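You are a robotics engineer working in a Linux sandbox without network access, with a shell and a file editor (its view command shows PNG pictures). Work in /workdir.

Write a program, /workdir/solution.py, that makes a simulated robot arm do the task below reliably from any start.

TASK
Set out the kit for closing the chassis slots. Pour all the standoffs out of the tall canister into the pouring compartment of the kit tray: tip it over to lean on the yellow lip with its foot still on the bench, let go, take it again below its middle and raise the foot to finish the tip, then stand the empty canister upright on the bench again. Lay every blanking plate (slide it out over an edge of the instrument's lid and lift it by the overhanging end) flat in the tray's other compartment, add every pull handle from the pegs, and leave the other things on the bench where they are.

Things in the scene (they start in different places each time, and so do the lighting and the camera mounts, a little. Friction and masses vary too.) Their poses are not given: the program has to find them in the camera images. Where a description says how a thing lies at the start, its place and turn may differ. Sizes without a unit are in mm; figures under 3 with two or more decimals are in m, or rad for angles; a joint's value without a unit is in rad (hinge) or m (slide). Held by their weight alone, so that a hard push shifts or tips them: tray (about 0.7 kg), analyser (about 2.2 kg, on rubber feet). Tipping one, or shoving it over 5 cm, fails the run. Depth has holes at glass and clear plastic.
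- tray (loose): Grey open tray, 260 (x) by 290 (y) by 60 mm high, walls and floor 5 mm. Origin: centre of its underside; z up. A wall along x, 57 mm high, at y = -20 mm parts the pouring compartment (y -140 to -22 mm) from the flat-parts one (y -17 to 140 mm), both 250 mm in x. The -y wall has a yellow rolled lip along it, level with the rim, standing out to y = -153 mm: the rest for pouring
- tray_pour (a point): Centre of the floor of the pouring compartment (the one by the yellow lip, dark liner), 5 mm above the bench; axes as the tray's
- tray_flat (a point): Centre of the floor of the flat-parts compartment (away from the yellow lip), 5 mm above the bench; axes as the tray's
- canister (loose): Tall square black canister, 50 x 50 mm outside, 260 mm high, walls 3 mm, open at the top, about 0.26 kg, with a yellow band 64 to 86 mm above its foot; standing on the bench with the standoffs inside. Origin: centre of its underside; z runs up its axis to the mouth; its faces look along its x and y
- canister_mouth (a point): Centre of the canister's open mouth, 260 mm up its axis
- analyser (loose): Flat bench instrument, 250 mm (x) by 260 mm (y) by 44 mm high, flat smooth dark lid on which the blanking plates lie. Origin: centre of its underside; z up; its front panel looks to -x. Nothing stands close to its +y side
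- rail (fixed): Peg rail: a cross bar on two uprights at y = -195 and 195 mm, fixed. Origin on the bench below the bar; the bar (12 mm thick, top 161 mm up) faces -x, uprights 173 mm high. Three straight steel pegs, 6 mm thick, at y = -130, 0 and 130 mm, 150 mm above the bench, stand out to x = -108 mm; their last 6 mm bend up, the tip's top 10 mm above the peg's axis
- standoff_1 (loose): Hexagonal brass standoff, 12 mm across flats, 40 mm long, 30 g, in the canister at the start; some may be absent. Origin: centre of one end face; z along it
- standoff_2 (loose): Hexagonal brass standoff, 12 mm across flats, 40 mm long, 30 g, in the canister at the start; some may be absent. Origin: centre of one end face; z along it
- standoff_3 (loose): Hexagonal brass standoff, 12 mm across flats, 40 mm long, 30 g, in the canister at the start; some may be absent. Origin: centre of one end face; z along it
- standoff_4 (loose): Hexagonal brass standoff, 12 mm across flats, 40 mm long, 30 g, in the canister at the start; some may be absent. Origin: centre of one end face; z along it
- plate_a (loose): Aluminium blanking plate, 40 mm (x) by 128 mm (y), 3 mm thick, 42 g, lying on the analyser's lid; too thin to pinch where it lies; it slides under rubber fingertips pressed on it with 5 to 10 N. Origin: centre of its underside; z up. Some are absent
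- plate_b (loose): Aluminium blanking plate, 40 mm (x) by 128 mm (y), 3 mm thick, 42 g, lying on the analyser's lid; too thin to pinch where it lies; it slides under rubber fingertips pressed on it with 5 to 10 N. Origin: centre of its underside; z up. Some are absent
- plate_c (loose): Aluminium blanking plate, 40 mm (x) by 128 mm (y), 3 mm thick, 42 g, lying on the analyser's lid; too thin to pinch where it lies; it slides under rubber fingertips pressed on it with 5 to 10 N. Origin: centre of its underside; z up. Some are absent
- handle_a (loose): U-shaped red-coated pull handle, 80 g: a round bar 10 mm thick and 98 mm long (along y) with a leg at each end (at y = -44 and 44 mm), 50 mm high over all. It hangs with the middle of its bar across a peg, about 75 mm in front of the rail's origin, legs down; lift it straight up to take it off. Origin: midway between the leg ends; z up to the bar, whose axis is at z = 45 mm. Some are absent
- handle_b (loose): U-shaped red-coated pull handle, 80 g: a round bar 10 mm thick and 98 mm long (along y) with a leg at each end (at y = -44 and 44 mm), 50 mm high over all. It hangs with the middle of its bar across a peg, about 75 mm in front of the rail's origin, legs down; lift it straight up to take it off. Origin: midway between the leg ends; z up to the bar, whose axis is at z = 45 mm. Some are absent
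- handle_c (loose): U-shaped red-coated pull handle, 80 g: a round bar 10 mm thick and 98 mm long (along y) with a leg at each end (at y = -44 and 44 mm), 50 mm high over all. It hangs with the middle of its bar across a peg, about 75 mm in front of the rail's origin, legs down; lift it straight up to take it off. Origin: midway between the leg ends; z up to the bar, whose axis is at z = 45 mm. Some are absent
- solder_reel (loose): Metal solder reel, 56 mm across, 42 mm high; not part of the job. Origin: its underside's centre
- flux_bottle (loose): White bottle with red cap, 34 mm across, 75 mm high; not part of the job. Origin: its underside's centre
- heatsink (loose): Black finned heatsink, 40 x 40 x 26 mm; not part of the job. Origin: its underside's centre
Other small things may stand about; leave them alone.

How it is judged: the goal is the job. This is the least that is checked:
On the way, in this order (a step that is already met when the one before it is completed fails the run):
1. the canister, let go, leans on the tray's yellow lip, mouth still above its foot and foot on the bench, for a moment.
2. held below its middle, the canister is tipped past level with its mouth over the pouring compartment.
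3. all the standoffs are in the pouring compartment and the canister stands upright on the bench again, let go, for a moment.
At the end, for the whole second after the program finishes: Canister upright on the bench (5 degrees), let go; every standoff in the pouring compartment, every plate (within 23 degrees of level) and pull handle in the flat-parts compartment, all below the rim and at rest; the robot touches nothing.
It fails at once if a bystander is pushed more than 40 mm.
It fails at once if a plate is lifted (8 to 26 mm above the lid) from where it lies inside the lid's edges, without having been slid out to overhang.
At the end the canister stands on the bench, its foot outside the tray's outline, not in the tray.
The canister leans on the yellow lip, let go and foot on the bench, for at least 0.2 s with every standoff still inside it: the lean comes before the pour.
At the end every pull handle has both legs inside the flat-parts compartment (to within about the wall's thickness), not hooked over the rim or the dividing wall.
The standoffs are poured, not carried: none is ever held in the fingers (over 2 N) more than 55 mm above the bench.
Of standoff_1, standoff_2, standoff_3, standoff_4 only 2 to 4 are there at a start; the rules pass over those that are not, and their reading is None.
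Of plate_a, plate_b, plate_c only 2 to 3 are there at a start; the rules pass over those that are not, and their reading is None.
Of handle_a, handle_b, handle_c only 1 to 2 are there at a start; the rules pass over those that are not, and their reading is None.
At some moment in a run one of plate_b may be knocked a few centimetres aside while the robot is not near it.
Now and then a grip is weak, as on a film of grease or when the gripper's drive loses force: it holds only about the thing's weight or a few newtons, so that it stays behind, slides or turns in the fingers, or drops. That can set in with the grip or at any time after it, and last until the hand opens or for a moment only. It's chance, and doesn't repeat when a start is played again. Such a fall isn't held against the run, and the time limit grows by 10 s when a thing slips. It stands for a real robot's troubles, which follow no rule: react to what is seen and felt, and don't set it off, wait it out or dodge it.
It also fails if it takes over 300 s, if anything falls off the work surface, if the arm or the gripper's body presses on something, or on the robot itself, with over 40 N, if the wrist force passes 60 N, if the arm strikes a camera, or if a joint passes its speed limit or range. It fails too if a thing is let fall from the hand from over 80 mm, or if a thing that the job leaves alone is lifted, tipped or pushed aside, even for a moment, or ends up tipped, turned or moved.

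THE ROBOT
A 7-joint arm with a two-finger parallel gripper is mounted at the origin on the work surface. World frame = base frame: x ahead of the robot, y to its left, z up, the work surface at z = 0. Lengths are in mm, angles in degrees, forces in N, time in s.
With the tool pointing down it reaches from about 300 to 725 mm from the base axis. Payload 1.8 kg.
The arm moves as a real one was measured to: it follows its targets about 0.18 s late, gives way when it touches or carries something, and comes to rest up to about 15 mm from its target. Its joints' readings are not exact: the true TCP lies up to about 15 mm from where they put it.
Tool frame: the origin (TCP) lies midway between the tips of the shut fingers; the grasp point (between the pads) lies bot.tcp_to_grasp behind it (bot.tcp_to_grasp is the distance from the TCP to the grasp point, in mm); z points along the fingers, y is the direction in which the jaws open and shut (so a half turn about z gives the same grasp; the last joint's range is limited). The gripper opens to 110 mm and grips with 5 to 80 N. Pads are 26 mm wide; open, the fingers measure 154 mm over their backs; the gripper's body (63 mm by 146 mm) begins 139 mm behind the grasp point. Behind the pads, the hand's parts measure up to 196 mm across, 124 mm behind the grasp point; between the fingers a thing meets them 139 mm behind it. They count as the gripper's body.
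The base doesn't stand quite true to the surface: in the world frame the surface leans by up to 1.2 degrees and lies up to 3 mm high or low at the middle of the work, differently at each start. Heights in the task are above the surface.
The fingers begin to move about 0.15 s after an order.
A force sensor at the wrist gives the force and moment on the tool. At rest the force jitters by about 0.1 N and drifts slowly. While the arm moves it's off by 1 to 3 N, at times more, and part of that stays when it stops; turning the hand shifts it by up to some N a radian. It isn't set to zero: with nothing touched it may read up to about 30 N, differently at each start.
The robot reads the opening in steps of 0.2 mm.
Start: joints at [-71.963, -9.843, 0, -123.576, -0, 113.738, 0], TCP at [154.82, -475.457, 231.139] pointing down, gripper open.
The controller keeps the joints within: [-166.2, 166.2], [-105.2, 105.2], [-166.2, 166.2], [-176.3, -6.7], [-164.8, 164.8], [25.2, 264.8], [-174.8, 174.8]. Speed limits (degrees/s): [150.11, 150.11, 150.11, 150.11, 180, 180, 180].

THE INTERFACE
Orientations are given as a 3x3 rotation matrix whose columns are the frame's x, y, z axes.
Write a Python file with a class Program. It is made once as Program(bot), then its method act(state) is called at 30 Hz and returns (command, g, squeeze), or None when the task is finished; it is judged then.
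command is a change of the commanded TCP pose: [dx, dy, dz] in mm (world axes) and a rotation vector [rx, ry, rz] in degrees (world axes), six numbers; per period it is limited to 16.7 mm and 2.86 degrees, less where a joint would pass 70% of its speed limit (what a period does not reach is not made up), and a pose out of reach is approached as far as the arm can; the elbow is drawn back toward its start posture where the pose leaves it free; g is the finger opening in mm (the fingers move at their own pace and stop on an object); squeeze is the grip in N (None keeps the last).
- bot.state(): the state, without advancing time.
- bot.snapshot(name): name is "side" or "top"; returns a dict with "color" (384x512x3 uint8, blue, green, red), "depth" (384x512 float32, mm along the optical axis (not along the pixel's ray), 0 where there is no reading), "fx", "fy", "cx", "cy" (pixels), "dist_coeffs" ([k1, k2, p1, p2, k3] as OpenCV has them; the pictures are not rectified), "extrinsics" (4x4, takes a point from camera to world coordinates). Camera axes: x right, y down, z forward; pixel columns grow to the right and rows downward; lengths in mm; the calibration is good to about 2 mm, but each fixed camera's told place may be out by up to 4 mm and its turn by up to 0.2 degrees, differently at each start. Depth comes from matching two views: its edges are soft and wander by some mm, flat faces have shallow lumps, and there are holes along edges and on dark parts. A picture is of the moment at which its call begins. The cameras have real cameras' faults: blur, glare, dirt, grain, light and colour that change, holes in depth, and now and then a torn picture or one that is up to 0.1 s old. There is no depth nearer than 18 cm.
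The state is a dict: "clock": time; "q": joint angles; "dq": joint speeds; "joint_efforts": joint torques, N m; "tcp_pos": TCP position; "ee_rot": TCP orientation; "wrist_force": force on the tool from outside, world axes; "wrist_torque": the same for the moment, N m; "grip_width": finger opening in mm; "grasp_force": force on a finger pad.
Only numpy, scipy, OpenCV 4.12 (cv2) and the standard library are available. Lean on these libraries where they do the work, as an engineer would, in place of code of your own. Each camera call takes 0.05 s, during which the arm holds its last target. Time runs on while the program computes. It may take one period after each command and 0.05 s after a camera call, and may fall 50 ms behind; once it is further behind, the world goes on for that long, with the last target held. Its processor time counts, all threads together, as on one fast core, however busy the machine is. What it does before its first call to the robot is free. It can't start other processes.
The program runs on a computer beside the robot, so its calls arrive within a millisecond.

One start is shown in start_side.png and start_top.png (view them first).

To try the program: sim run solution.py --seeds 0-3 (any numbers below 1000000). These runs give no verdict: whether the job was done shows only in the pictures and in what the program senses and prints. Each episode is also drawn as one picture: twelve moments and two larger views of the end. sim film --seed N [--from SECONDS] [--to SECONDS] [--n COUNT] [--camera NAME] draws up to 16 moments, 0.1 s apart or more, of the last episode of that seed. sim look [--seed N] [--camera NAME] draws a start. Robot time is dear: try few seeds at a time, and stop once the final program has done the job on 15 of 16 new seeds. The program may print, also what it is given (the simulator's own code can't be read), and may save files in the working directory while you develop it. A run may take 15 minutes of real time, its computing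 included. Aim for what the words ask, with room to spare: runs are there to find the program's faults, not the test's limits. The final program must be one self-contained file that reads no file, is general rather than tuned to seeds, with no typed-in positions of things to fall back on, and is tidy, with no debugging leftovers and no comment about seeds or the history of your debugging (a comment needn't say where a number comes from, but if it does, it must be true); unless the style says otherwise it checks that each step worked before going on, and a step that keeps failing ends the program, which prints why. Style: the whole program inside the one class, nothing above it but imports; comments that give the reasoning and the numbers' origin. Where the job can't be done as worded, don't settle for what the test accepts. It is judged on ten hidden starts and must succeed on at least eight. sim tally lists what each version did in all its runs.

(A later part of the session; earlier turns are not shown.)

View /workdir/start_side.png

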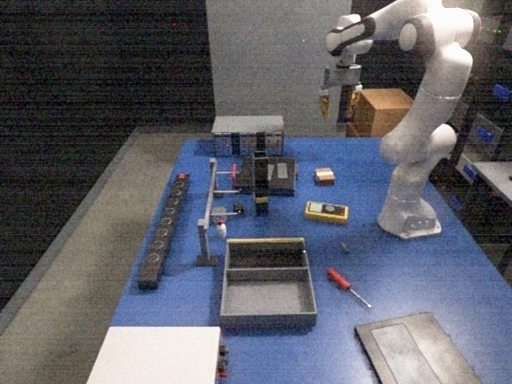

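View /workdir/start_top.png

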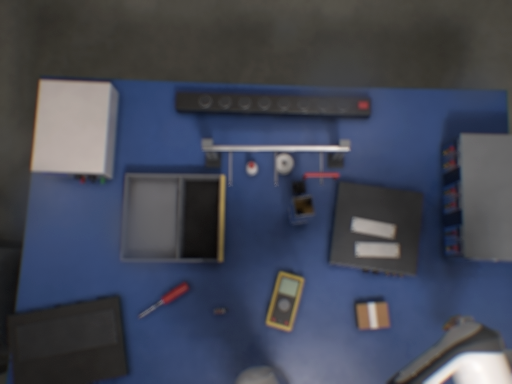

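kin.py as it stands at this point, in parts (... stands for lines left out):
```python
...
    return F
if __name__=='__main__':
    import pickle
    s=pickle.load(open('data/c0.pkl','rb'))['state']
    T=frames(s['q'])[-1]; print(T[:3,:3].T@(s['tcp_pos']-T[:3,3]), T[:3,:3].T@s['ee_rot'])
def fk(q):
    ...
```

```bash
cd /workdir; cat > src/a_head.py <<'E'
from collections import deque
from types import SimpleNamespace

import cv2
import numpy as np
from scipy.optimize import least_squares
from scipy.spatial import cKDTree
from scipy.spatial.transform import Rotation


class Program:
    """Pours the standoffs, then lays the blanking plates and the pull handles in the kit tray.

    The job is one generator that yields a command each period. Each part of it is a loop of
    "look, then do the next thing that the picture calls for", so a slip or a knock is put right
    by the next turn of the loop. A step that goes wrong raises RuntimeError; a part that keeps
    going wrong ends the program. Units are mm, degrees, N and s. Sizes of things are those of the
    task's description unless a comment says otherwise.
    """

    RATE = 30
    UP = np.array([0.0, 0.0, 1.0])
    WORK = np.array([500.0, 0.0, 0.0])  # middle of the arm's reach (300 to 725): searches centre here
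    CELL = 2.0                          # plan views; a pixel of the top camera covers about 3 mm
    TRIES = 5                           # failed steps allowed in each part of the job

    # The arm's modified Denavit-Hartenberg table (a, d, alpha), a Franka's; with the tool length it
    # reproduces the TCP that the robot reports.
    LINKS = [(0, 333, 0), (0, 0, -90), (0, 316, 90), (82.5, 0, 90), (-82.5, 384, -90), (0, 0, 90), (88, 0, 90)]
    TOOL_LENGTH = 348.3
    # True joint angles less the readings, fitted to about 150 pictures of the fingers (2 mm rms).
    # They are refined at each start, together with the cameras' places.
    JOINT_OFFSETS = np.array([-0.89, 0.19, 1.19, -0.19, 1.64, -0.55, 0.0])
    # A finger's outline as (distance behind the TCP, thickness), fitted to the same pictures.
    FINGER = np.array([(4, 0), (24, 12), (49, 24), (74, 33), (99, 38), (115, 38)], float)

    LID_TOP = 44
    BAR_HEIGHT = 158     # a hanging handle's bar: peg axis 150, peg radius 3, bar radius 5
    TRAVEL_HEIGHT = 300  # the fingertips clear the standing canister (260)
    CARRY_HEIGHT = 105   # what is carried clears the flux bottle (75) and the tray's rim (60)
    FLAT_Y = 61.5        # middle of the flat-parts compartment (y -17 to 140) in the tray's axes
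    LIP_Y = -153         # the lip's outer edge in the tray's axes

    def __init__(self, bot):
        self.bot = bot
        self.rays = {}
        self.camera_shift = {"top": np.zeros(3), "side": np.zeros(3)}
        self.joint_offsets = self.JOINT_OFFSETS
        self.level, self.bench_z = np.eye(3), 0.0
        self.sense(bot.state())
        self.tare = self.state["wrist_force"]
        self.sent_pos, self.sent_rot = self.state["tcp_pos"], self.state["ee_rot"]
        self.trim, self.turn_trim = np.zeros(3), np.zeros(3)
        self.pressing = False
        self.opening, self.squeeze = 110.0, 20.0
        self.held_width = None
        self.aim_at_hand()
        self.steps = self.job()

    def act(self, state):
        self.sense(state)
        return next(self.steps, None)

    def say(self, text):
        print(f"{self.state['clock']:6.1f} s  {text}")

    def job(self):
        try:
            yield from self.survey()
            # The canister goes first because it may stand in the hand's way to the pegs and the lid.
            yield from self.repeat("canister", self.canister_step)
            yield from self.repeat("plates", self.plate_step)
            yield from self.repeat("handles", self.handle_step)
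            self.say("finished")
        except RuntimeError as why:
            self.say(f"giving up: {why}")

    def repeat(self, name, step):
        """Run a step until it reports that its part of the job is done."""
        failures = 0
        # No part needs more than four steps when all goes well; twelve means going in circles.
        for _ in range(12):
            try:
                if (yield from step()):
                    return
            except RuntimeError as why:
                failures += 1
                if failures == self.TRIES:
                    raise RuntimeError(f"{name}: {why}") from why
                self.say(f"{name}: {why}; trying again")
                yield from self.back_off()
        raise RuntimeError(f"{name}: the steps make no progress")

E
cat > src/c_motion.py <<'E'
    # ------------------------------------------------------------------ moving the arm

    @staticmethod
    def turn(yaw):
        c, s = np.cos(np.radians(yaw)), np.sin(np.radians(yaw))
        return np.array([[c, -s, 0], [s, c, 0], [0, 0, 1]])

    @staticmethod
    def rotvec(matrix):
        return Rotation.from_matrix(matrix).as_rotvec(degrees=True)

    @staticmethod
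    def matrix(rotvec):
        return Rotation.from_rotvec(rotvec, degrees=True).as_matrix()

    def tool(self, yaw, tilt=0.0):
        """The hand with its jaws along the direction yaw, leaning by tilt about that direction
        (positive leans it to the right of it). Of the two equal grasps, the one is taken that
        keeps the last joint, which is near 90 - yaw ahead of the robot, inside its range."""
        down = np.array([[0.0, -1, 0], [-1, 0, 0], [0, 0, -1]])
        rot = self.turn(yaw) @ self.matrix([tilt, 0, 0]) @ down
        return rot if (yaw + 50) % 360 < 180 else rot @ self.turn(180)

    def forward(self, q):
        """TCP pose in the world frame for true joint angles."""
        pose = np.eye(4)
        for (a, d, alpha), angle in zip(self.LINKS, np.radians(q)):
            ca, sa = np.cos(np.radians(alpha)), np.sin(np.radians(alpha))
            c, s = np.cos(angle), np.sin(angle)
            pose = pose @ [[c, -s, 0, a], [s * ca, c * ca, -sa, -sa * d],
                           [s * sa, c * sa, ca, ca * d], [0, 0, 0, 1]]
        return pose[:3, 3] + self.TOOL_LENGTH * pose[:3, 2], pose[:3, :3]

    def sense(self, state):
        self.state = state
        pos, rot = self.forward(state["q"] + self.joint_offsets)
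        self.hand_pos, self.hand_rot = self.level @ pos - self.UP * self.bench_z, self.level @ rot

    def aim_at_hand(self):
        """Make the target the place where the hand is."""
        self.pos, self.rot = self.hand_pos, self.hand_rot
        self.recent = deque([(self.pos, self.rot)] * 6, maxlen=6)  # 6 periods: the arm's 0.18 s lag

    def force(self):
        return self.state["wrist_force"] - self.tare

    def drive(self, pos, rot, limit=22):
        """One period's command toward a target in the bench frame.

        Joint friction leaves the hand 5 to 8 mm short, so the position error is fed back, and
        integrated while the target moves slowly. Orientation is trimmed only beyond 2.5 degrees:
        integrating the usual 1.5 of stiction makes the hand hunt. When pressing, height is left to
        the arm's own spring (measured: 0.7 N/mm)."""
        if np.linalg.norm(self.force()) > limit:
            raise RuntimeError("the hand met something")
        if self.held_width and self.state["grip_width"] < self.held_width - 5:
            raise RuntimeError("it slipped out of the fingers")
        self.pos, self.rot = np.array(pos, float), rot
        self.recent.append((self.pos, rot))
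        due_pos, due_rot = self.recent[0]
        error = (due_pos - self.hand_pos) * [1, 1, not self.pressing]
        swing = np.linalg.norm(self.rotvec(rot @ due_rot.T))
        if np.linalg.norm(self.pos - due_pos) + 3 * swing < 17:
            self.trim = np.clip(self.trim + np.clip(error, -6, 6) * 2.5 / self.RATE, -20, 20)
            twist = self.rotvec(due_rot @ self.hand_rot.T)
            self.turn_trim += (twist - np.clip(twist, -2.5, 2.5)) * 1.5 / self.RATE
        # The controller works in the frame of the joints' readings.
        send_pos = self.pos + self.state["tcp_pos"] - self.hand_pos + self.trim + 0.5 * np.clip(error, -15, 15)
        send_rot = self.matrix(self.turn_trim) @ self.state["ee_rot"] @ self.hand_rot.T @ rot
        command = np.append(send_pos - self.sent_pos, self.rotvec(send_rot @ self.sent_rot.T))
        # Kept inside one period's limits, because what the controller cuts off is lost.
        command /= max(1, np.linalg.norm(command[:3]) / 16, np.linalg.norm(command[3:]) / 2.7)
        self.sent_pos, self.sent_rot = self.sent_pos + command[:3], self.matrix(command[3:]) @ self.sent_rot
        return command, self.opening, self.squeeze

    def ease(self, seconds):
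        """Fractions from 0 to 1, one per period, starting and ending at rest."""
        u = np.linspace(0, 1, max(int(seconds * self.RATE), 6) + 1)[1:]
        return u * u * (3 - 2 * u)

    def move(self, pos, rot=None, speed=350, limit=22):
        """A straight move; it peaks at speed, 60 degrees/s and 1 m/s^2 at the most."""
        start, start_rot = self.pos, self.rot
        turn = np.zeros(3) if rot is None else self.rotvec(rot @ start_rot.T)
        length = np.linalg.norm(pos - start)
        for u in self.ease(max(1.5 * length / speed, 1.5 * np.linalg.norm(turn) / 60, np.sqrt(6 * length / 1000))):
            yield self.drive(start + u * (pos - start), self.matrix(u * turn) @ start_rot, limit)

    def wait(self, seconds):
        for _ in range(int(seconds * self.RATE)):
            yield self.drive(self.pos, self.rot)

    def settle(self):
        """Wait out the lag, then up to a second more for the hand to come within 1.5 mm."""
        yield from self.wait(0.25)
        for _ in range(self.RATE):
            if np.linalg.norm(self.pos - self.hand_pos) < 1.5:
                return
            yield self.drive(self.pos, self.rot)

    def rise(self, height, speed=350):
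        if self.pos[2] < height - 1:
            yield from self.move(np.append(self.pos[:2], height), speed=speed)

    def travel(self, pos, rot, height=TRAVEL_HEIGHT):
        """Take the empty hand up, across and down."""
        yield from self.rise(height)
        yield from self.move(np.append(pos[:2], max(pos[2], height)), rot)
        if pos[2] < height - 1:
            yield from self.move(pos)

    def touch_down(self, depth, threshold=2.5):
        """Go down at 20 mm/s until the upward force grows by threshold (slow moves disturb the
        sensor by about 1 N). Returns the force that was felt before the touch."""
        yield from self.settle()
        free = self.force()[2]
        for _ in range(int(depth / 20 * self.RATE)):
            yield self.drive(self.pos - self.UP * 20 / self.RATE, self.rot)
            if self.force()[2] - free > threshold:
                self.pos = np.append(self.pos[:2], self.hand_pos[2])
                return free
        raise RuntimeError("nothing was felt where there should be a surface")

    def jaws(self, opening):
        """Move the fingers at 100 mm/s; at their own pace, four times that, they would knock things."""
        self.held_width = None
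        start = self.state["grip_width"]
        for self.opening in np.linspace(start, opening, int(abs(opening - start) / 100 * self.RATE) + 2):
            yield self.drive(self.pos, self.rot)

    def grip(self, width, squeeze):
        """Close on a thing of known width. From here on, drive() watches for its loss."""
        self.squeeze = squeeze
        yield from self.jaws(width - 4)
        self.opening = 0.0
        yield from self.wait(0.45)
        if abs(self.state["grip_width"] - width) > 5:
            raise RuntimeError(f"the fingers closed to {self.state['grip_width']:.0f} mm, not {width}")
        self.held_width = width

    def release(self, opening):
        yield from self.jaws(opening)
        yield from self.wait(0.4)

    def withdraw(self, distance):
        yield from self.move(self.pos - distance * self.rot[:, 2], speed=200)

    def back_off(self):
        """After a failed step: stop pushing, open a little if anything is between the fingers,
        and leave along the fingers' own direction."""
        self.pressing, self.held_width = False, None
        self.trim[:] = 0
        self.aim_at_hand()
        yield from self.move(self.pos + 3 * self.UP, limit=55)
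        width = self.state["grip_width"]
        yield from self.release(min(width + 16, 110))
        yield from self.withdraw(70)

    # ------------------------------------------------------------------ keeping clear

    def hand_gap(self, pos, rot, opening, points):
        """Least distance from the hand to the points: fingers 26 wide, their mounts 43 thick,
        and from 158 behind the TCP the body, 63 by 146."""
        x, y, z = ((points - pos) @ rot).T
        half_y = opening / 2 + np.interp(-z, [0, 45, 110], [4, 26, 43])
        fingers = np.max([abs(x) - 16, abs(y) - half_y, z], axis=0)
        body = np.max([abs(x) - 32, abs(y) - 73, z + 158], axis=0)
        return min(fingers.min(), body.min())

    def route(self, start, goal, obstacles, margin):
        """The turning point of a short two-leg level route that stays margin away from the
        obstacles where it can, and the least clearance along it."""
        tree = cKDTree(obstacles[:, :2])
        grid = np.mgrid[-200:201:20, -200:201:20].reshape(2, -1).T
        vias = (start[:2] + goal[:2]) / 2 + grid
        vias = vias[np.linalg.norm(vias, axis=1) > 300]
        u = np.linspace(0, 1, 25)[:, None, None]
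        cost, least = 0.02 * np.linalg.norm(vias - (start[:2] + goal[:2]) / 2, axis=1), np.inf
        for end in (start[:2], goal[:2]):
            clearance = tree.query(end + u * (vias - end))[0]
            cost += np.linalg.norm(vias - end, axis=1) * (1 + np.mean(np.maximum(margin - clearance, 0) ** 2, axis=0))
            least = np.minimum(least, clearance.min(0))
        best = np.argmin(cost)
        return vias[best], least[best]

    def rail_points(self):
        """Points along the bar, the pegs and the handles that hang on them."""
        points = [self.on(self.rail, 0, y, 161) for y in range(-210, 211, 15)]
        points += [self.on(self.rail, x, y, z) for y in (-130, 0, 130) for x in range(-110, 0, 10) for z in (147, 160)]
        points += [self.on(bar, -5, y, z) for bar in self.hanging for y in range(-49, 50, 14) for z in (113, 138, 163)]
        return np.array(points)

    def map_clutter(self, top, canister):
        """Points of all that stands on the bench, but for the tray and the canister."""
        cloud = self.cloud(top)
        height = cv2.medianBlur(np.nan_to_num(cloud[..., 2]).astype(np.float32), 5)
        # The depth is smeared for some pixels round the canister, the rail and the handles.
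        smeared = np.zeros(height.shape, np.uint8)
        box = [self.on(canister, x, y, z) for x in (-25, 25) for y in (-25, 25) for z in (0, 260)]
        cv2.fillConvexPoly(smeared, cv2.convexHull(self.project(top, box).round().astype(np.int32)), 1)
        self.bare_height = np.where(cv2.dilate(smeared, np.ones((11, 11))), 0, height)
        for u, v in self.project(top, self.rail_points()).round().astype(int):
            cv2.circle(smeared, (u, v), 1, 1, -1)
        # 12 mm is above the bench's lumps and below the lowest bystander (26).
        found = cloud[(height > 12) & (cloud[..., 2] > 8) & (cv2.dilate(smeared, np.ones((9, 9))) == 0)]
        found = found[(np.abs(found - self.WORK) < [330, 400, 100]).all(1) & ~self.within(self.tray, found, 142, 164)]
        # Soft depth makes small things look lower than they are, and they reach down to the bench.
        found = np.unique(np.round(found / 5), axis=0) * 5
        self.clutter = np.vstack([found * [1, 1, 1.3], found * [1, 1, 0.6]])

    def tray_points(self):
        return np.array([self.on(self.tray, x, y, 60) for x in range(-130, 131, 13) for y in np.linspace(self.LIP_Y, 145, 24)])

    # ------------------------------------------------------------------ the first look

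    def see_fingers(self, view):
        """Pixel of the fingers' middle, from sliding their outline over the orange in the
        picture; None if they are hidden."""
        width, scale, search = self.state["grip_width"], 4, 12
        shapes = []
        for shade, profile, half in ((255, [(z, t) for z, thick in self.FINGER for t in (0, thick)], 13),
                                     (0, [(z, t) for z in (122, 143) for t in (10, 43)], 16)):  # the white mounts
            for side in (-1, 1):
                corners = np.array([(x, side * (width / 2 + t), -z) for z, t in profile for x in (-half, half)])
                shapes.append((shade, self.project(view, self.hand_pos + corners @ self.hand_rot.T)))
        pixels = np.vstack([shape for shade, shape in shapes if shade])
        low, high = pixels.min(0).astype(int) - 5, pixels.max(0).astype(int) + 6
        if (low < search).any() or (high + search > view.depth.shape[::-1]).any():
            return None
        outline = np.zeros((high - low)[::-1] * scale, np.uint8)
        for shade, shape in shapes:
            polygon = np.round(((shape - low + 0.5) * scale - 0.5) * 8).astype(np.int32)
            cv2.fillConvexPoly(outline, cv2.convexHull(polygon), shade, cv2.LINE_AA, 3)
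        orange = self.tint(view, "orange")[low[1] - search:high[1] + search, low[0] - search:high[0] + search]
        scores = cv2.matchTemplate(cv2.resize(orange, None, fx=scale, fy=scale, interpolation=cv2.INTER_CUBIC),
                                   cv2.GaussianBlur(outline.astype(np.float32), (0, 0), scale), cv2.TM_CCOEFF_NORMED)
        _, score, _, place = cv2.minMaxLoc(scores)
        if score < 0.75:
            return None
        return self.project(view, self.hand_pos - 55 * self.hand_rot[:, 2])[0] + np.array(place) / scale - search

    def calibrate(self):
        """Show the fingers to both cameras and fit the cameras' places and the joint offsets.
        The hand is tilted so that the arm does not hide them from above, once each way so that
        an error in the outline's length cancels."""
        sightings = []
        self.opening = 50.0
        for y, tilt in ((-240, 45), (0, 0), (100, -48)):
            yield from self.move(self.WORK + [-40, y, 340], self.tool(0, tilt))
            yield from self.wait(0.7)
            for name in ("top", "side"):
                view = self.capture(name)
                self.sense(self.bot.state())
                pixel = self.see_fingers(view)
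                if pixel is not None:
                    sightings.append((view, self.state["q"], pixel))
                yield self.drive(self.pos, self.rot)

        def residuals(x):
            """In standard deviations: 3 mm for a camera, 0.25 degrees for a joint, 0.6 pixel."""
            self.camera_shift = {"top": 3 * x[:3], "side": 3 * x[3:6]}
            self.joint_offsets = self.JOINT_OFFSETS + 0.25 * x[6:]
            misses = [x]
            for view, q, pixel in sightings:
                pos, rot = self.forward(q + self.joint_offsets)
                misses.append((self.project(view, pos - 55 * rot[:, 2])[0] - pixel) / 0.6)
            return np.concatenate(misses)

        residuals(least_squares(residuals, np.zeros(13), loss="soft_l1", f_scale=2).x)
        self.say(f"hand-eye fit from {len(sightings)} views; top camera moved {self.camera_shift['top'].round(1)}")

    def survey(self):
        """Find everything in pictures taken while the arm is still out of the way."""
        top, side = self.capture("top"), self.capture("side")
        yield from self.calibrate()
        self.level_bench(top)
        self.sense(self.state)
        self.aim_at_hand()
        self.first_view = top
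        self.tray = self.find_tray(top, self.WORK, 420)
        self.lid = self.find_lid(top, self.WORK, 550)
        self.rail = self.find_rail(top)
        self.hanging = self.find_hanging_handles(top)
        self.plate_count = len(self.find_plates(top))
        self.plates_laid, self.handles_laid = 0, 0
        self.canister = self.find_upright_canister(top, side)
        if self.canister is None:
            raise RuntimeError("no standing canister is to be seen")
        self.map_clutter(top, self.canister)
        self.poured = False
        self.choose_lane()
        self.choose_parking()
        self.say(f"found {self.plate_count} plates and {len(self.hanging)} handles")

    def look_from_tray(self):
        """A top view with the arm beyond the tray: all is seen but the flat-parts compartment."""
        yield from self.travel(self.on(self.tray, -20, 90, self.TRAVEL_HEIGHT), self.tool(0))
        yield from self.wait(0.4)
        return self.capture("top")

    def look_from_lid(self, height=TRAVEL_HEIGHT):
        """A top view with the arm beyond the analyser."""
        yield from self.travel(self.on(self.lid, -10, -125, max(height, 190)), self.tool(0), height)
        yield from self.wait(0.4)
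        return self.capture("top")

E
cat > src/d_task.py <<'E'
    # ------------------------------------------------------------------ the canister
    # Its pose is the middle of the foot edge that it tips about, the yaw of that edge, and the
    # slope of its axis, which rises toward the edge's left (90 is upright).

    def canister_axes(self, yaw, slope):
        """Columns: along the foot edge, along the axis, and out of the upper face."""
        return self.turn(yaw) @ self.matrix([slope, 0, 0])

    def hand_on(self, edge, yaw, slope, station, rake):
        """The hand's pose when it holds the canister station mm from the foot, the fingers
        at rake degrees to the axis."""
        rot = self.tool(yaw, slope + rake - 90)
        return edge + self.canister_axes(yaw, slope) @ [0, station, 25] + self.bot.tcp_to_grasp * rot[:, 2], rot

    def lean_pose(self, x, distance):
        """Foot edge and slope when leaning on the lip (60 high) with the foot at a distance."""
        return self.on(self.tray, x, self.LIP_Y - distance, 0), np.degrees(np.arctan2(60, distance))

    def pour_edge(self, x, slope, overhang):
        """Foot edge when the lower face lies on the lip, 18 mm across as seen, and the mouth
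        is overhang beyond the lip's middle. 3 mm of air keeps it from dragging the tray."""
        lift = 9 * (abs(np.sin(np.radians(slope))) + np.cos(np.radians(slope))) + 3
        return self.on(self.tray, x, self.LIP_Y + 9, 51) + self.canister_axes(self.tray.yaw, slope) @ [0, overhang - 260, lift]

    def choose_lane(self):
        """Choose where along the lip to pour, how far out the foot stands and where to take the
        second grip, so that canister and hand keep clear of bystanders and pegs. A foot 150 mm
        out or more keeps the centre of mass (130 up the axis at most) well behind the lip."""
        points = np.vstack([self.clutter, self.rail_points()])
        points = points[self.within(self.tray, points, 260, 450)]
        x_of, y_of, _ = self.local(self.tray, points).T
        options = []
        for x, distance, station in product(range(-70, 71, 10), (150, 165), (55, 75, 95)):
            edge, slope = self.lean_pose(x, distance)
            gaps = [np.max([abs(x_of - x) - 25, self.LIP_Y - distance - 50 - y_of, y_of + 50], axis=0).min()]
            for pose in ((edge, slope), (self.pour_edge(x, 0, 70), 0), (self.pour_edge(x, -30, 55), -30)):
                gaps.append(self.hand_gap(*self.hand_on(pose[0], self.tray.yaw, pose[1], station, 90), 72, points))
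            # Beyond 30 mm more room gains nothing; then the middle of the lip and the band win.
            merit = min(*gaps, 30) - 0.04 * abs(x) - 0.1 * abs(station - 75) + 0.1 * distance
            options.append((merit, min(gaps), x, distance, station))
        _, gap, self.lane_x, self.lane_distance, self.low_station = max(options)
        self.say(f"pouring at {self.lane_x} mm along the lip with {gap:.0f} mm of room")

    def choose_parking(self):
        """A free spot for the empty canister, near the robot and away from the analyser, so that
        it is out of the way of the plates and the handles."""
        spots = np.mgrid[250:520:10, -150:300:10].reshape(2, -1).T.astype(float)
        spots = spots[np.linalg.norm(spots, axis=1) > 320]
        room = cKDTree(np.vstack([self.clutter, self.tray_points(), self.rail_points()])[:, :2]).query(spots)[0]
        from_work = np.minimum(np.linalg.norm(spots - self.on(self.lid, -60, 150, 0)[:2], axis=1),
                               np.linalg.norm(spots - self.on(self.tray, -60, self.FLAT_Y, 0)[:2], axis=1))
        merit = 5 * np.minimum(room, 70) + np.minimum(from_work, 230) - spots[:, 0]
        self.parking = np.append(spots[np.argmax(merit)], 0)

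    def take_canister(self, edge, yaw, slope, station, rake, opening, squeeze):
        pos, rot = self.hand_on(edge, yaw, slope, station, rake)
        self.opening = opening
        yield from self.travel(pos - 80 * rot[:, 2], rot)
        yield from self.settle()
        yield from self.move(pos, speed=120, limit=12)
        yield from self.settle()
        yield from self.grip(50, squeeze)

    def carry_upright(self, foot, yaw, goal, goal_yaw, rake):
        """Carry the standing canister, held near its mouth, and set it down. It is kept just off
        the bench where the way is free, so that a slip only stands it down again."""
        obstacles = np.vstack([self.clutter, self.tray_points(), self.rail_points()])
        via, clearance = self.route(foot, goal, obstacles, 60)
        at_start = np.linalg.norm(obstacles[:, :2] - foot[:2], axis=1).min()
        lift = 14 if clearance > min(38, at_start - 2) else 85
        self.squeeze = 50.0
        yield from self.wait(0.2)
        # It is turned only on the second leg: at the start a bystander may be almost touching it.
        for xy, z, turn in ((foot, lift, yaw), (via, lift, yaw), (goal, lift, goal_yaw), (goal, 10, goal_yaw)):
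            edge = np.append(xy[:2], z) + self.turn(turn) @ [0, 25, 0]
            yield from self.move(*self.hand_on(edge, turn, 90, 225, rake), speed=130)
        yield from self.touch_down(30)

    def swing(self, edge, yaw, start, end, rake):
        """Turn the canister about its foot edge. The light grip lets it give between the pads,
        so its weight keeps the foot on the bench whatever the small errors of the arc."""
        self.squeeze = 14.0
        for u in self.ease(abs(end - start) / 18):
            yield self.drive(*self.hand_on(edge, yaw, start + u * (end - start), 225, rake))
        yield from self.wait(0.3)

    def lean_canister(self, canister):
        """Carry the standing canister to the lane, tip it on to the lip and let go. A rake of
        30 splits the 70 degrees of the tip about evenly to both sides of a vertical hand."""
        yaw = self.tray.yaw + (canister.yaw - self.tray.yaw + 45) % 90 - 45
        edge, slope = self.lean_pose(self.lane_x, self.lane_distance)
        yield from self.take_canister(canister.pos + self.turn(yaw) @ [0, 25, 0], yaw, 90, 225, 30, 90, 20)
        yield from self.carry_upright(canister.pos, yaw, edge - self.tray.rot @ [0, 25, 0], self.tray.yaw, 30)
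        edge[2] = self.pos[2] - self.hand_on(edge, self.tray.yaw, 90, 225, 30)[0][2] - 2
        yield from self.swing(edge, self.tray.yaw, 90, slope + 0.5, 30)
        yield from self.release(80)
        yield from self.withdraw(70)

    def pour(self, canister):
        """Take the canister below its middle, raise the foot over the lip, and lay it back.
        It stays on or just over the lip throughout, so that a weak grip cannot drop it far."""
        station, x = self.low_station, self.lane_x
        yield from self.take_canister(canister.edge, canister.yaw, canister.slope, station, 90, 72, 60)

        def tip(slope, overhang, seconds):
            start_slope, start_overhang = stage
            for u in self.ease(seconds):
                stage[:] = start_slope + u * (slope - start_slope), start_overhang + u * (overhang - start_overhang)
                yield self.drive(*self.hand_on(self.pour_edge(x, *stage), self.tray.yaw, stage[0], station, 90))

        stage = [min(canister.slope - 6, 14), 72]
        yield from self.move(*self.hand_on(self.pour_edge(x, *stage), self.tray.yaw, stage[0], station, 90), speed=80)
        yield from tip(-12, 58, 1.4)
        # Slowly, with the mouth low, so that the standoffs slide out gently; 52 degrees beats a
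        # friction of 1.2. Drawing the mouth back up then frees any that jam against the first ones.
        yield from tip(-52, 52, 4.0)
        yield from tip(-52, 24, 1.2)
        yield from self.wait(0.6)
        yield from tip(-15, 45, 1.6)
        yield from tip(12, 66, 1.4)
        edge, slope = self.lean_pose(x, self.lane_distance + 8)
        yield from self.move(*self.hand_on(edge + 2 * self.UP, self.tray.yaw, slope, station, 90), speed=60)
        yield from self.settle()
        yield from self.release(72)
        yield from self.withdraw(80)

    def stand_canister(self, canister):
        """Take the leaning or lying canister near its mouth, swing it upright and, if it is
        empty, carry it to its parking place."""
        rake = 40 - canister.slope / 2
        yield from self.take_canister(canister.edge, canister.yaw, canister.slope, 225, rake, 80, 20)
        yield from self.swing(canister.edge - 2 * self.UP, canister.yaw, canister.slope, 90, rake)
        if self.poured:
            foot = canister.edge - self.turn(canister.yaw) @ [0, 25, 0]
            yield from self.carry_upright(foot, canister.yaw, self.parking, canister.yaw, rake)
        yield from self.release(90)
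        yield from self.withdraw(75)

    def park_canister(self, canister):
        yield from self.take_canister(self.on(canister, 0, 25, 0), canister.yaw, 90, 225, 20, 90, 20)
        yield from self.carry_upright(canister.pos, canister.yaw, self.parking, canister.yaw, 20)
        yield from self.release(90)
        yield from self.withdraw(75)

    def canister_step(self):
        canister, self.canister = self.canister, None
        if canister is None:
            top = yield from self.look_from_tray()
            canister = self.find_upright_canister(top, self.capture("side")) or self.find_tilted_canister(top)
            self.tray = self.find_tray(top, self.tray.pos, 320, walls=False)
            self.poured = self.poured or self.sees_standoffs(top, canister)
        self.say(f"canister at {canister.slope:.0f} degrees, {'poured' if self.poured else 'not poured'}")
        if canister.slope == 90 and not self.poured:
            yield from self.lean_canister(canister)
        elif canister.slope == 90:
            if np.linalg.norm(canister.pos - self.parking) < 40:
                self.canister = canister
                return True
            yield from self.park_canister(canister)
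        elif canister.slope < -5 or (canister.on_lip and not self.poured):
            yield from self.pour(canister)
        else:
            yield from self.stand_canister(canister)
        return False

    # ------------------------------------------------------------------ the plates

    def tall_points(self):
        """What a carrying hand must go round. The canister is drawn 25 mm fatter than its corners
        because it reaches up to where the hand is wider."""
        ring = [self.canister.pos + self.turn(a) @ [60, 0, 0] for a in range(0, 360, 20)]
        return np.vstack([self.rail_points(), ring])

    def carry(self, goal, rot):
        """Carry what is held, level, round the tall things to a point over the tray."""
        via, _ = self.route(self.pos, goal, self.tall_points(), 75)
        yield from self.move(np.append(via, max(self.pos[2], goal[2])), speed=300)
        yield from self.move(goal, rot, speed=300)

    def lengthwise(self, plate):
        """The plate with its axes chosen so that +y is the end toward the lid's +y edge."""
        yaw = self.lid.yaw + (plate.yaw - self.lid.yaw + 90) % 180 - 90
        return SimpleNamespace(pos=plate.pos, yaw=yaw, rot=self.turn(yaw))

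    def inset(self, plate):
        """How far the plate's middle lies inside the lid's +y edge."""
        return 130 - self.local(self.lid, plate.pos)[1]

    def slide_out(self, plate, others):
        """Press on the plate and slide it until its middle is 17 mm inside the lid's +y edge,
        so that 47 mm overhang and it cannot tip. It goes along its own length unless the
        fingers need more room, from pegs or bystanders, at the place where it comes out."""
        start = self.local(self.lid, plate.pos)
        natural = start[0] - np.tan(np.radians(plate.yaw - self.lid.yaw)) * self.inset(plate) / 2
        points = np.vstack([self.clutter[~self.within(self.lid, self.clutter, 145, 145)], self.rail_points(),
                            [self.canister.pos + z * self.UP for z in range(0, 261, 20)]])
        rot = self.tool(plate.yaw)

        def merit(x):
            goal = self.on(self.lid, x, 113, 0)
            gap = self.hand_gap(goal + plate.rot @ [0, 45, 35], rot, 64, points)
            path = plate.pos + np.linspace(0, 1, 8)[:, None] * (goal - plate.pos)
            brushes = sum(self.within(other, path, 40, 126).sum() for other in others)
            return min(gap, 20) - 0.05 * abs(x - natural) - 0.5 * brushes

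        shift = self.on(self.lid, max(range(-90, 91, 5), key=merit), 113, plate.pos[2]) - plate.pos
        # The fingertips press behind the middle, so that all their 26 mm stay over the lid.
        press = self.on(plate, 0, -10, self.LID_TOP + 3)
        self.opening, self.squeeze = 0.0, 20.0
        yield from self.travel(press + 14 * self.UP, rot, self.pos[2])
        free = yield from self.touch_down(30)
        self.plate_top = self.hand_pos[2]
        self.pressing = True
        start = self.pos
        for u in np.concatenate([np.zeros(15), self.ease(np.linalg.norm(shift) / 55 + 0.3), np.ones(12)]):
            # 7 N is the middle of the 5 to 10 N that slide a plate; the gain settles it in 0.5 s.
            z = self.pos[2] + 0.1 * np.clip(self.force()[2] - free - 7, -6, 6)
            yield self.drive(np.append(start[:2] + u * shift[:2], z), self.rot)
        moved = (self.hand_pos - start) * [1, 1, 0]
        yield from self.move(np.append(self.pos[:2], self.plate_top + 25), speed=80)
        self.pressing = False
        return SimpleNamespace(pos=plate.pos + moved, yaw=plate.yaw, rot=plate.rot)

    def lay_plate(self, station):
        """Lay the plate, held station mm from its middle, lengthwise across the compartment. The
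        three places are 54 mm apart, the outer ones as far as lets the fingers clear the walls."""
        yield from self.rise(self.CARRY_HEIGHT, speed=120)
        place = self.on(self.tray, (54, 0, -54)[self.plates_laid % 3], self.FLAT_Y + station, 0)
        yield from self.carry(place + self.CARRY_HEIGHT * self.UP, self.tool(self.tray.yaw))
        yield from self.settle()
        yield from self.move(place + 20 * self.UP, speed=110, limit=8)
        yield from self.touch_down(30)
        yield from self.move(self.pos + 1.5 * self.UP)
        yield from self.release(52)
        self.plates_laid += 1
        yield from self.move(place + 90 * self.UP, speed=200)

    def plate_step(self):
        # Looking from close by leaves a plate little time to be knocked before the hand is on it.
        plates = self.find_plates((yield from self.look_from_lid()))
        if len(plates) < self.plate_count - self.plates_laid:
            # The arm's glare can wash plates out; the view from the other side settles it.
            top = yield from self.look_from_tray()
            plates = self.find_plates(top)
            if not plates:
                return not (yield from self.fetch_stray_plate(top))
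            yield from self.look_from_lid()
        if not plates:
            return True
        self.plate_count = max(self.plate_count, self.plates_laid + len(plates))
        # One that overhangs already goes first, else the nearest: that frees the side away from the pegs.
        plates = sorted(map(self.lengthwise, plates), key=lambda p: (self.inset(p) > 27, self.local(self.lid, p.pos)[0]))
        plate = plates[0]
        if self.inset(plate) > 27 or self.plate_top is None:
            expected = yield from self.slide_out(plate, plates[1:])
            seen = self.find_plates((yield from self.look_from_lid(120)))
            near = [p for p in seen if np.linalg.norm(p.pos - expected.pos) < 45]
            if not near and len(seen) >= len(plates):
                raise RuntimeError("the plate did not follow the fingertips")
            plate = self.lengthwise(min(near, key=self.inset)) if near else expected
            if self.inset(plate) > 27:
                raise RuntimeError("the plate does not overhang enough")
        # The pads, 26 wide, take the plate's edges near its end, with the tips 8 mm below it.
        station = 48
        self.opening = 64.0
        yield from self.travel(self.on(plate, 0, station, self.plate_top + 18), self.tool(plate.yaw), self.pos[2])
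        yield from self.settle()
        yield from self.move(self.on(plate, 0, station, self.plate_top - 11), speed=50, limit=8)
        yield from self.settle()
        yield from self.grip(40, 35)
        yield from self.lay_plate(station)
        self.say(f"plate {self.plates_laid} laid")
        return False

    def fetch_stray_plate(self, top):
        return False
        yield

    # ------------------------------------------------------------------ the handles

    def handle_step(self):
        self.hanging = self.find_hanging_handles((yield from self.look_from_tray()))
        if not self.hanging:
            return True
        bar = self.hanging.pop(0)
        # The peg is under the bar's middle, so the pads (26 wide) take the bar 27 mm to one side.
        station = 27
        self.opening = 44.0
        yield from self.travel(self.on(bar, 0, station, self.BAR_HEIGHT + 30), self.tool(bar.yaw))
        yield from self.settle()
        yield from self.move(self.on(bar, 0, station, self.BAR_HEIGHT - 14), speed=70, limit=10)
        yield from self.settle()
        yield from self.grip(10, 45)
        # Up until the legs' ends (45 below the bar) pass over the pegs' tips (160) and other handles.
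        yield from self.move(self.on(bar, 0, station, self.BAR_HEIGHT + 22), speed=80)
        yield from self.move(self.on(bar, -85, station, self.BAR_HEIGHT + 22), speed=200)
        # Set down on its legs while leaning 25 degrees, so that it falls flat the way it leans.
        place = self.on(self.tray, (70, -30)[self.handles_laid % 2], self.FLAT_Y + station, 0)
        rot = self.matrix(-25 * self.tray.rot[:, 1]) @ self.tool(self.tray.yaw)
        yield from self.carry(place + 140 * self.UP, rot)
        yield from self.move(place + 54 * self.UP, speed=130, limit=10)
        yield from self.touch_down(45)
        yield from self.release(34)
        self.handles_laid += 1
        yield from self.withdraw(60)
        self.say(f"handle {self.handles_laid} laid")
        return False
E
python3 - <<'E'
s=open('/workdir/src/b_vision.py').read()
s=s.replace('''        colour = np.sort([x["color"] for x in shots], axis=0)[frames // 2]
''','''        colour = np.sort([x["color"] for x in shots], axis=0)[frames // 2].astype(np.float32)
        # Glare lays a smooth white veil over the picture: the darkest value nearby measures it.
        darkest = cv2.erode(cv2.blur(colour.min(2), (3, 3)), np.ones((41, 41)))
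        veil = np.minimum(cv2.GaussianBlur(darkest, (0, 0), 16), 235)[..., None]
        colour = np.maximum(255 * (colour - veil) / (255 - veil) + 15, 0)
''').replace('colour=colour.astype(np.float32), depth','colour=colour, depth')
s=s.replace("def find_tray(self, top, centre, half):","def find_tray(self, top, centre, half, walls=True):")
a=s.index("    def find_upright_canister")
s=s[:a]+'''    def find_upright_canister(self, top, side):
        """The standing canister, or None. The top camera's depth misses its thin walls, so a square
        is fitted to the side camera's depth of its faces and averaged with the mouth as it
        shows from above against the blue bench. The two agree to about 5 mm and 8 degrees."""
        points = self.cloud(side).reshape(-1, 3)
        points = points[(np.abs(points - self.WORK)[:, :2] < [270, 280]).all(1)]
        # Only the canister stands between the rail's top (173 mm) and the raised hand.
        tall = points[(points[:, 2] > 195) & (points[:, 2] < 250), :2]
        if len(tall) < 60:
            return None
        guess = tall[np.argmax(cKDTree(tall).query_ball_point(tall, 35, return_length=True))]
        faces = points[(np.linalg.norm(points[:, :2] - guess, axis=1) < 50)
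                       & (points[:, 2] > 90) & (points[:, 2] < 245), :2]
        if len(faces) < 200:
            return None
        sight = guess - self.camera(side)[1][:2]
        inside = np.median(faces, axis=0) + 22 * sight / np.linalg.norm(sight)
        fit = min((least_squares(lambda x: np.abs((faces - x[:2]) @ self.turn(x[2])[:2, :2]).max(1) - 25,
                                 [*inside, yaw], loss="soft_l1", f_scale=2) for yaw in (-33, -11, 11, 33)),
                  key=lambda f: f.cost).x
        blue, _, red = cv2.split(top.colour)
        plan = self.plan_view(top, (red - blue) / (red + blue + 40), 260, fit, 70)
        near = np.linalg.norm(self.cells(plan)[..., :2] - fit[:2], axis=2) < 10
        mouth = self.match(plan, [(0, 0, 50, 50)], fit[2] + np.arange(-12, 13, 4), 6, near)
        yaw = ((mouth.yaw + fit[2]) / 2 + 45) % 90 - 45
        return SimpleNamespace(pos=np.append((mouth.pos[:2] + fit[:2]) / 2, 0), yaw=yaw, rot=self.turn(yaw), slope=90)

    def find_tilted_canister(self, top):
        """The leaning or lying canister: a ridge in the depth that was not there at the start
        gives its line and slope, and the yellow band gives its foot end and place along the line."""
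        cloud = self.cloud(top)
        height = np.nan_to_num(cloud[..., 2])
        new = (height - self.bare_height > 25) & (height < 200)
        ridge = self.match(self.plan_view(top, new, 75, self.WORK, 380), [(0, 0, 52, 250)], np.arange(-90, 90, 7.5), 14)
        if ridge.score < 0.45:
            raise RuntimeError("the canister is not to be seen")
        points = cloud[new & self.within(ridge, cloud, 38, 105)]
        across, along, _ = self.local(ridge, points).T
        crest = np.abs(across - np.median(across)) < 14
        rise = np.polyfit(along[crest], points[crest, 2], 1)
        face = points[:, 2] > np.polyval(rise, along) - 15
        drift = np.polyfit(along[face], across[face], 1)
        yaw = ridge.yaw - np.degrees(np.arctan(drift[0]))
        bands = []
        for end in (-1, 1):
            due = self.on(ridge, np.polyval(drift, 55 * end), 55 * end, np.polyval(rise, 55 * end))
            plan = self.plan_view(top, self.tint(top, "yellow"), due[2], due, 80)
            near = (np.abs((self.cells(plan) - due) @ ridge.rot)[..., :2] < [12, 28]).all(-1)
            bands.append((self.match(plan, [(0, 0, 50, 21)], yaw + np.array([-2, 2]), 10, near), end))
        band, end = max(bands, key=lambda b: b[0].score)
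        if band.score < 0.1:
            raise RuntimeError("the canister's yellow band is not to be seen")
        yaw = (yaw + 90 * (1 + end) + 180) % 360 - 180
        slope = -end * np.degrees(np.arctan(rise[0]))
        edge = band.pos - self.canister_axes(yaw, slope) @ [0, 75, 50]
        x, y, _ = self.local(self.tray, edge)
        lean = self.lean_pose(x, self.LIP_Y - y)[1]
        on_lip = abs(yaw - self.tray.yaw) < 20 and abs(x) < 110 and 13 < lean < 32 and abs(slope - lean) < 8
        if on_lip:
            slope = lean  # the foot's distance from the lip gives it more exactly than the depth
            edge = band.pos - self.canister_axes(yaw, slope) @ [0, 75, 50]
        if slope > -5:
            edge[2] = 0
        return SimpleNamespace(edge=edge, yaw=yaw, slope=slope, on_lip=on_lip)

    def sees_standoffs(self, top, canister):
        """Whether brass lies on the dark liner. One standoff covers 480 mm^2; the lip, which is
        yellow too, is left out."""
        plan = self.plan_view(top, self.tint(top, "yellow"), 12, self.tray.pos, 200)
        local = self.local(self.tray, self.cells(plan))
        inside = (np.abs(local[..., 0]) < 122) & (local[..., 1] > -120) & (local[..., 1] < -24)
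        area = np.count_nonzero(plan[0][inside] > np.median(plan[0][inside]) + 0.25) * self.CELL ** 2
        self.say(f"brass {area}")
        return area > 150

'''
s=s.replace('''        raised = np.clip(''','''        if not walls:
            tray.pos = self.on(tray, self.local(tray, centre)[0], 0, 0)
            return tray
        raised = np.clip(''')
open('/workdir/src/b_vision.py','w').write(s)
s=open('/workdir/src/a_head.py').read()
s=s.replace("from types","from itertools import product\nfrom types"); open('/workdir/src/a_head.py','w').write(s)
s=open('/workdir/src/c_motion.py').read()
s=s.replace("        self.poured = False\n","        self.poured, self.plate_top = False, None\n"); open('/workdir/src/c_motion.py','w').write(s)
E
cat > dbg_tail.py <<'E'


import os, pickle, random
Base = Program
class Program(Base):
    def __init__(s, bot):
        s.log=[]; s.nv=0; s.tag=None; s.said=[]
        super().__init__(bot)
    def capture(s,name,frames=3):
        v=super().capture(name,frames)
        if s.tag is None:
            s.tag='runs/r%05d'%(int(abs(v.told[0,3]*977+v.told[1,3]*131))%100000); os.makedirs(s.tag,exist_ok=True); print('TAG',s.tag)
            for f in os.listdir(s.tag): os.remove(s.tag+'/'+f)
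        st={k:x for k,x in s.__dict__.items() if k in('level','bench_z','camera_shift','tray','lid','rail','hanging','canister')}
        pickle.dump((s.state['clock'],v,st),open(f'{s.tag}/v{s.nv:02d}_{name}.pk','wb')); s.nv+=1
        return v
    def act(s,st):
        try: r=super().act(st)
        except Exception:
            pickle.dump(s.log,open(s.tag+'/log.pk','wb')); raise
        s.log.append((st['clock'],*s.pos,*s.hand_pos,*s.force(),st['grip_width'],st['grasp_force'],*s.rotvec(s.hand_rot@s.recent[0][1].T),*(s.hand_pos-s.recent[0][0]),*st['q']))
        if r is None or len(s.log)%600==0: pickle.dump(s.log,open(s.tag+'/log.pk','wb'))
        return r
    def show(s,n,o):
        f=lambda o:'('+' '.join(f'{k}={np.round(v,1) if k!="score" else round(v,2)}' for k,v in vars(o).items() if k!='rot')+')'
        s.say('    '+n+' '+('None' if o is None else ' '.join(map(f,o)) if isinstance(o,list) else f(o))); return o
    def find_plates(s,*a): return s.show('plates',super().find_plates(*a))
    def find_tilted_canister(s,*a): return s.show('tilted',super().find_tilted_canister(*a))
    def find_upright_canister(s,*a):
        r=super().find_upright_canister(*a); return r and s.show('upright',r)
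    def find_hanging_handles(s,*a): return s.show('handles',super().find_hanging_handles(*a))
    def choose_parking(s):
        super().choose_parking(); s.say(f'    tray {s.tray.pos.round()} {s.tray.yaw:.0f} lid {s.lid.pos.round()} {s.lid.yaw:.0f} park {s.parking} lane {s.lane_x,s.lane_distance,s.low_station}')
E
cat > mk.sh <<'E'
cat src/a_head.py src/b_vision.py src/c_motion.py src/d_task.py > solution.py; cat solution.py dbg_tail.py > dev.py
E
sh mk.sh
cat > tv.py <<'E'
import numpy as np,cv2,pickle,time,itertools
from solution import Program
st0=pickle.load(open('data/c0.pkl','rb'))['state']
class Bot:
    tcp_to_grasp=18.9
    def __init__(s,sc): s.c={k:itertools.cycle(v) for k,v in sc.items()}
    def snapshot(s,n): return next(s.c[n])
    def state(s): return st0
class P(Program):
    def calibrate(s): return; yield
    def say(s,t): s.txt=getattr(s,'txt','')+t+'; '
ims=[]
for i,sc in enumerate(pickle.load(open('scenes.pk','rb'))):
    p=P(Bot(sc)); t=time.process_time(); list(p.survey()); t=time.process_time()-t
    top=p.first_view; PL=p.find_plates(top); C=p.canister;H=p.hanging
    edge,sl=p.lean_pose(p.lane_x,p.lane_distance); goal=edge-p.tray.rot@[0,25,0]; obs=np.vstack([p.clutter,p.tray_points(),p.rail_points()])
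    via,cl=p.route(C.pos,goal,obs,60); via2,cl2=p.route(goal,p.parking,obs,60)
    print(i,f'{t:.1f}s',p.txt,(p.lane_distance,p.low_station),'C',C.pos.round(),round(C.yaw),'clr',round(cl),round(cl2),'H',[round(h.score,2) for h in H],'P',[round(h.score,2) for h in PL])
    k=2; im=cv2.resize(top.colour,None,fx=k,fy=k,interpolation=cv2.INTER_CUBIC).clip(0,255).astype(np.uint8)
    def line(P,c=(0,255,0),cl=True): cv2.polylines(im,[((p.project(top,P)+.5)*k*8-4).astype(np.int32)],cl,c,1,cv2.LINE_AA,3)
    def box(o,x,y,a,b,z,c=(0,255,0)): line([p.on(o,x+sa*a/2,y+sb*b/2,z) for sa,sb in((1,1),(1,-1),(-1,-1),(-1,1))],c)
    box(p.tray,0,0,260,290,60); box(p.tray,0,-20,260,5,57); box(p.lid,0,0,250,260,44); box(p.rail,0,0,12,390,161); box(C,0,0,50,50,260)
    box(p.tray,p.lane_x,-153-(p.lane_distance+50)/2,50,p.lane_distance+50,0,(255,0,255)); line([C.pos,np.r_[via,0],goal,np.r_[via2,0],p.parking],(0,255,255),False)
    for u in p.project(top,p.clutter[::3]*[1,1,0]): cv2.circle(im,tuple(((u+.5)*k).astype(int).tolist()),0,(0,0,255))
    for y in(-130,0,130): box(p.rail,-54,y,108,6,150)
    for h in H: box(h,0,0,10,98,158)
    for h in PL: box(h,0,0,40,128,47)
    ims.append(im[250:650,180:860])
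cv2.imwrite('v/f.png',np.vstack([np.hstack([ims[j] for j in I]) for I in((2,4,5),(7,8,9),(10,12,13))]))
E
python3 tv.py
```

View /workdir/v/f.png

```text
0 4.6s pouring at 0 mm along the lip with 62 mm of room; found 2 plates and 1 handles;  (165, 75) C [498. -66.   0.] 15 clr 78 63 H [0.64] P [0.63, 0.55]
1 3.9s pouring at 0 mm along the lip with 33 mm of room; found 2 plates and 2 handles;  (165, 75) C [490. -24.   0.] -9 clr 98 54 H [0.7, 0.69] P [0.6, 0.59]
2 4.6s pouring at -30 mm along the lip with 31 mm of room; found 2 plates and 1 handles;  (165, 75) C [496. -34.   0.] -15 clr 71 49 H [0.69] P [0.6, 0.58]
3 4.6s pouring at 0 mm along the lip with 50 mm of room; found 2 plates and 2 handles;  (165, 75) C [503.  26.   0.] 13 clr 72 75 H [0.63, 0.57] P [0.65, 0.64]
4 4.3s pouring at 30 mm along the lip with 3 mm of room; found 2 plates and 1 handles;  (165, 55) C [515. -67.   0.] -21 clr 94 57 H [0.7] P [0.55, 0.52]
5 4.0s pouring at 0 mm along the lip with 30 mm of room; found 3 plates and 1 handles;  (165, 75) C [489.  12.   0.] -12 clr 85 64 H [0.32] P [0.59, 0.58, 0.57]
6 3.6s pouring at 0 mm along the lip with 32 mm of room; found 3 plates and 2 handles;  (165, 75) C [509.  69.   0.] 11 clr 104 64 H [0.73, 0.75] P [0.57, 0.56, 0.52]
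7 3.8s pouring at 0 mm along the lip with 52 mm of room; found 3 plates and 2 handles;  (165, 75) C [527. -18.   0.] 24 clr 68 62 H [0.68, 0.75] P [0.65, 0.65, 0.62]
8 4.3s pouring at -50 mm along the lip with 35 mm of room; found 3 plates and 2 handles;  (165, 75) C [558.  62.   0.] 21 clr 46 61 H [0.66, 0.76] P [0.46, 0.47, 0.46]
9 4.3s pouring at -20 mm along the lip with 36 mm of room; found 2 plates and 2 handles;  (165, 75) C [529.  -1.   0.] 1 clr 68 75 H [0.75, 0.72] P [0.58, 0.57]
10 4.6s pouring at 0 mm along the lip with 75 mm of room; found 3 plates and 2 handles;  (165, 75) C [493. -76.   0.] -34 clr 82 61 H [0.75, 0.7] P [0.46, 0.44, 0.43]
11 4.4s pouring at 0 mm along the lip with 42 mm of room; found 3 plates and 1 handles;  (165, 75) C [491.  14.   0.] -25 clr 115 77 H [0.71] P [0.63, 0.62, 0.61]
12 4.5s pouring at 0 mm along the lip with 51 mm of room; found 2 plates and 2 handles;  (165, 75) C [476. -42.   0.] 22 clr 103 62 H [0.7, 0.61] P [0.58, 0.53]
13 4.0s pouring at -60 mm along the lip with 32 mm of room; found 0 plates and 1 handles;  (165, 75) C [525. -36.   0.] -5 clr 81 47 H [0.44] P []
```

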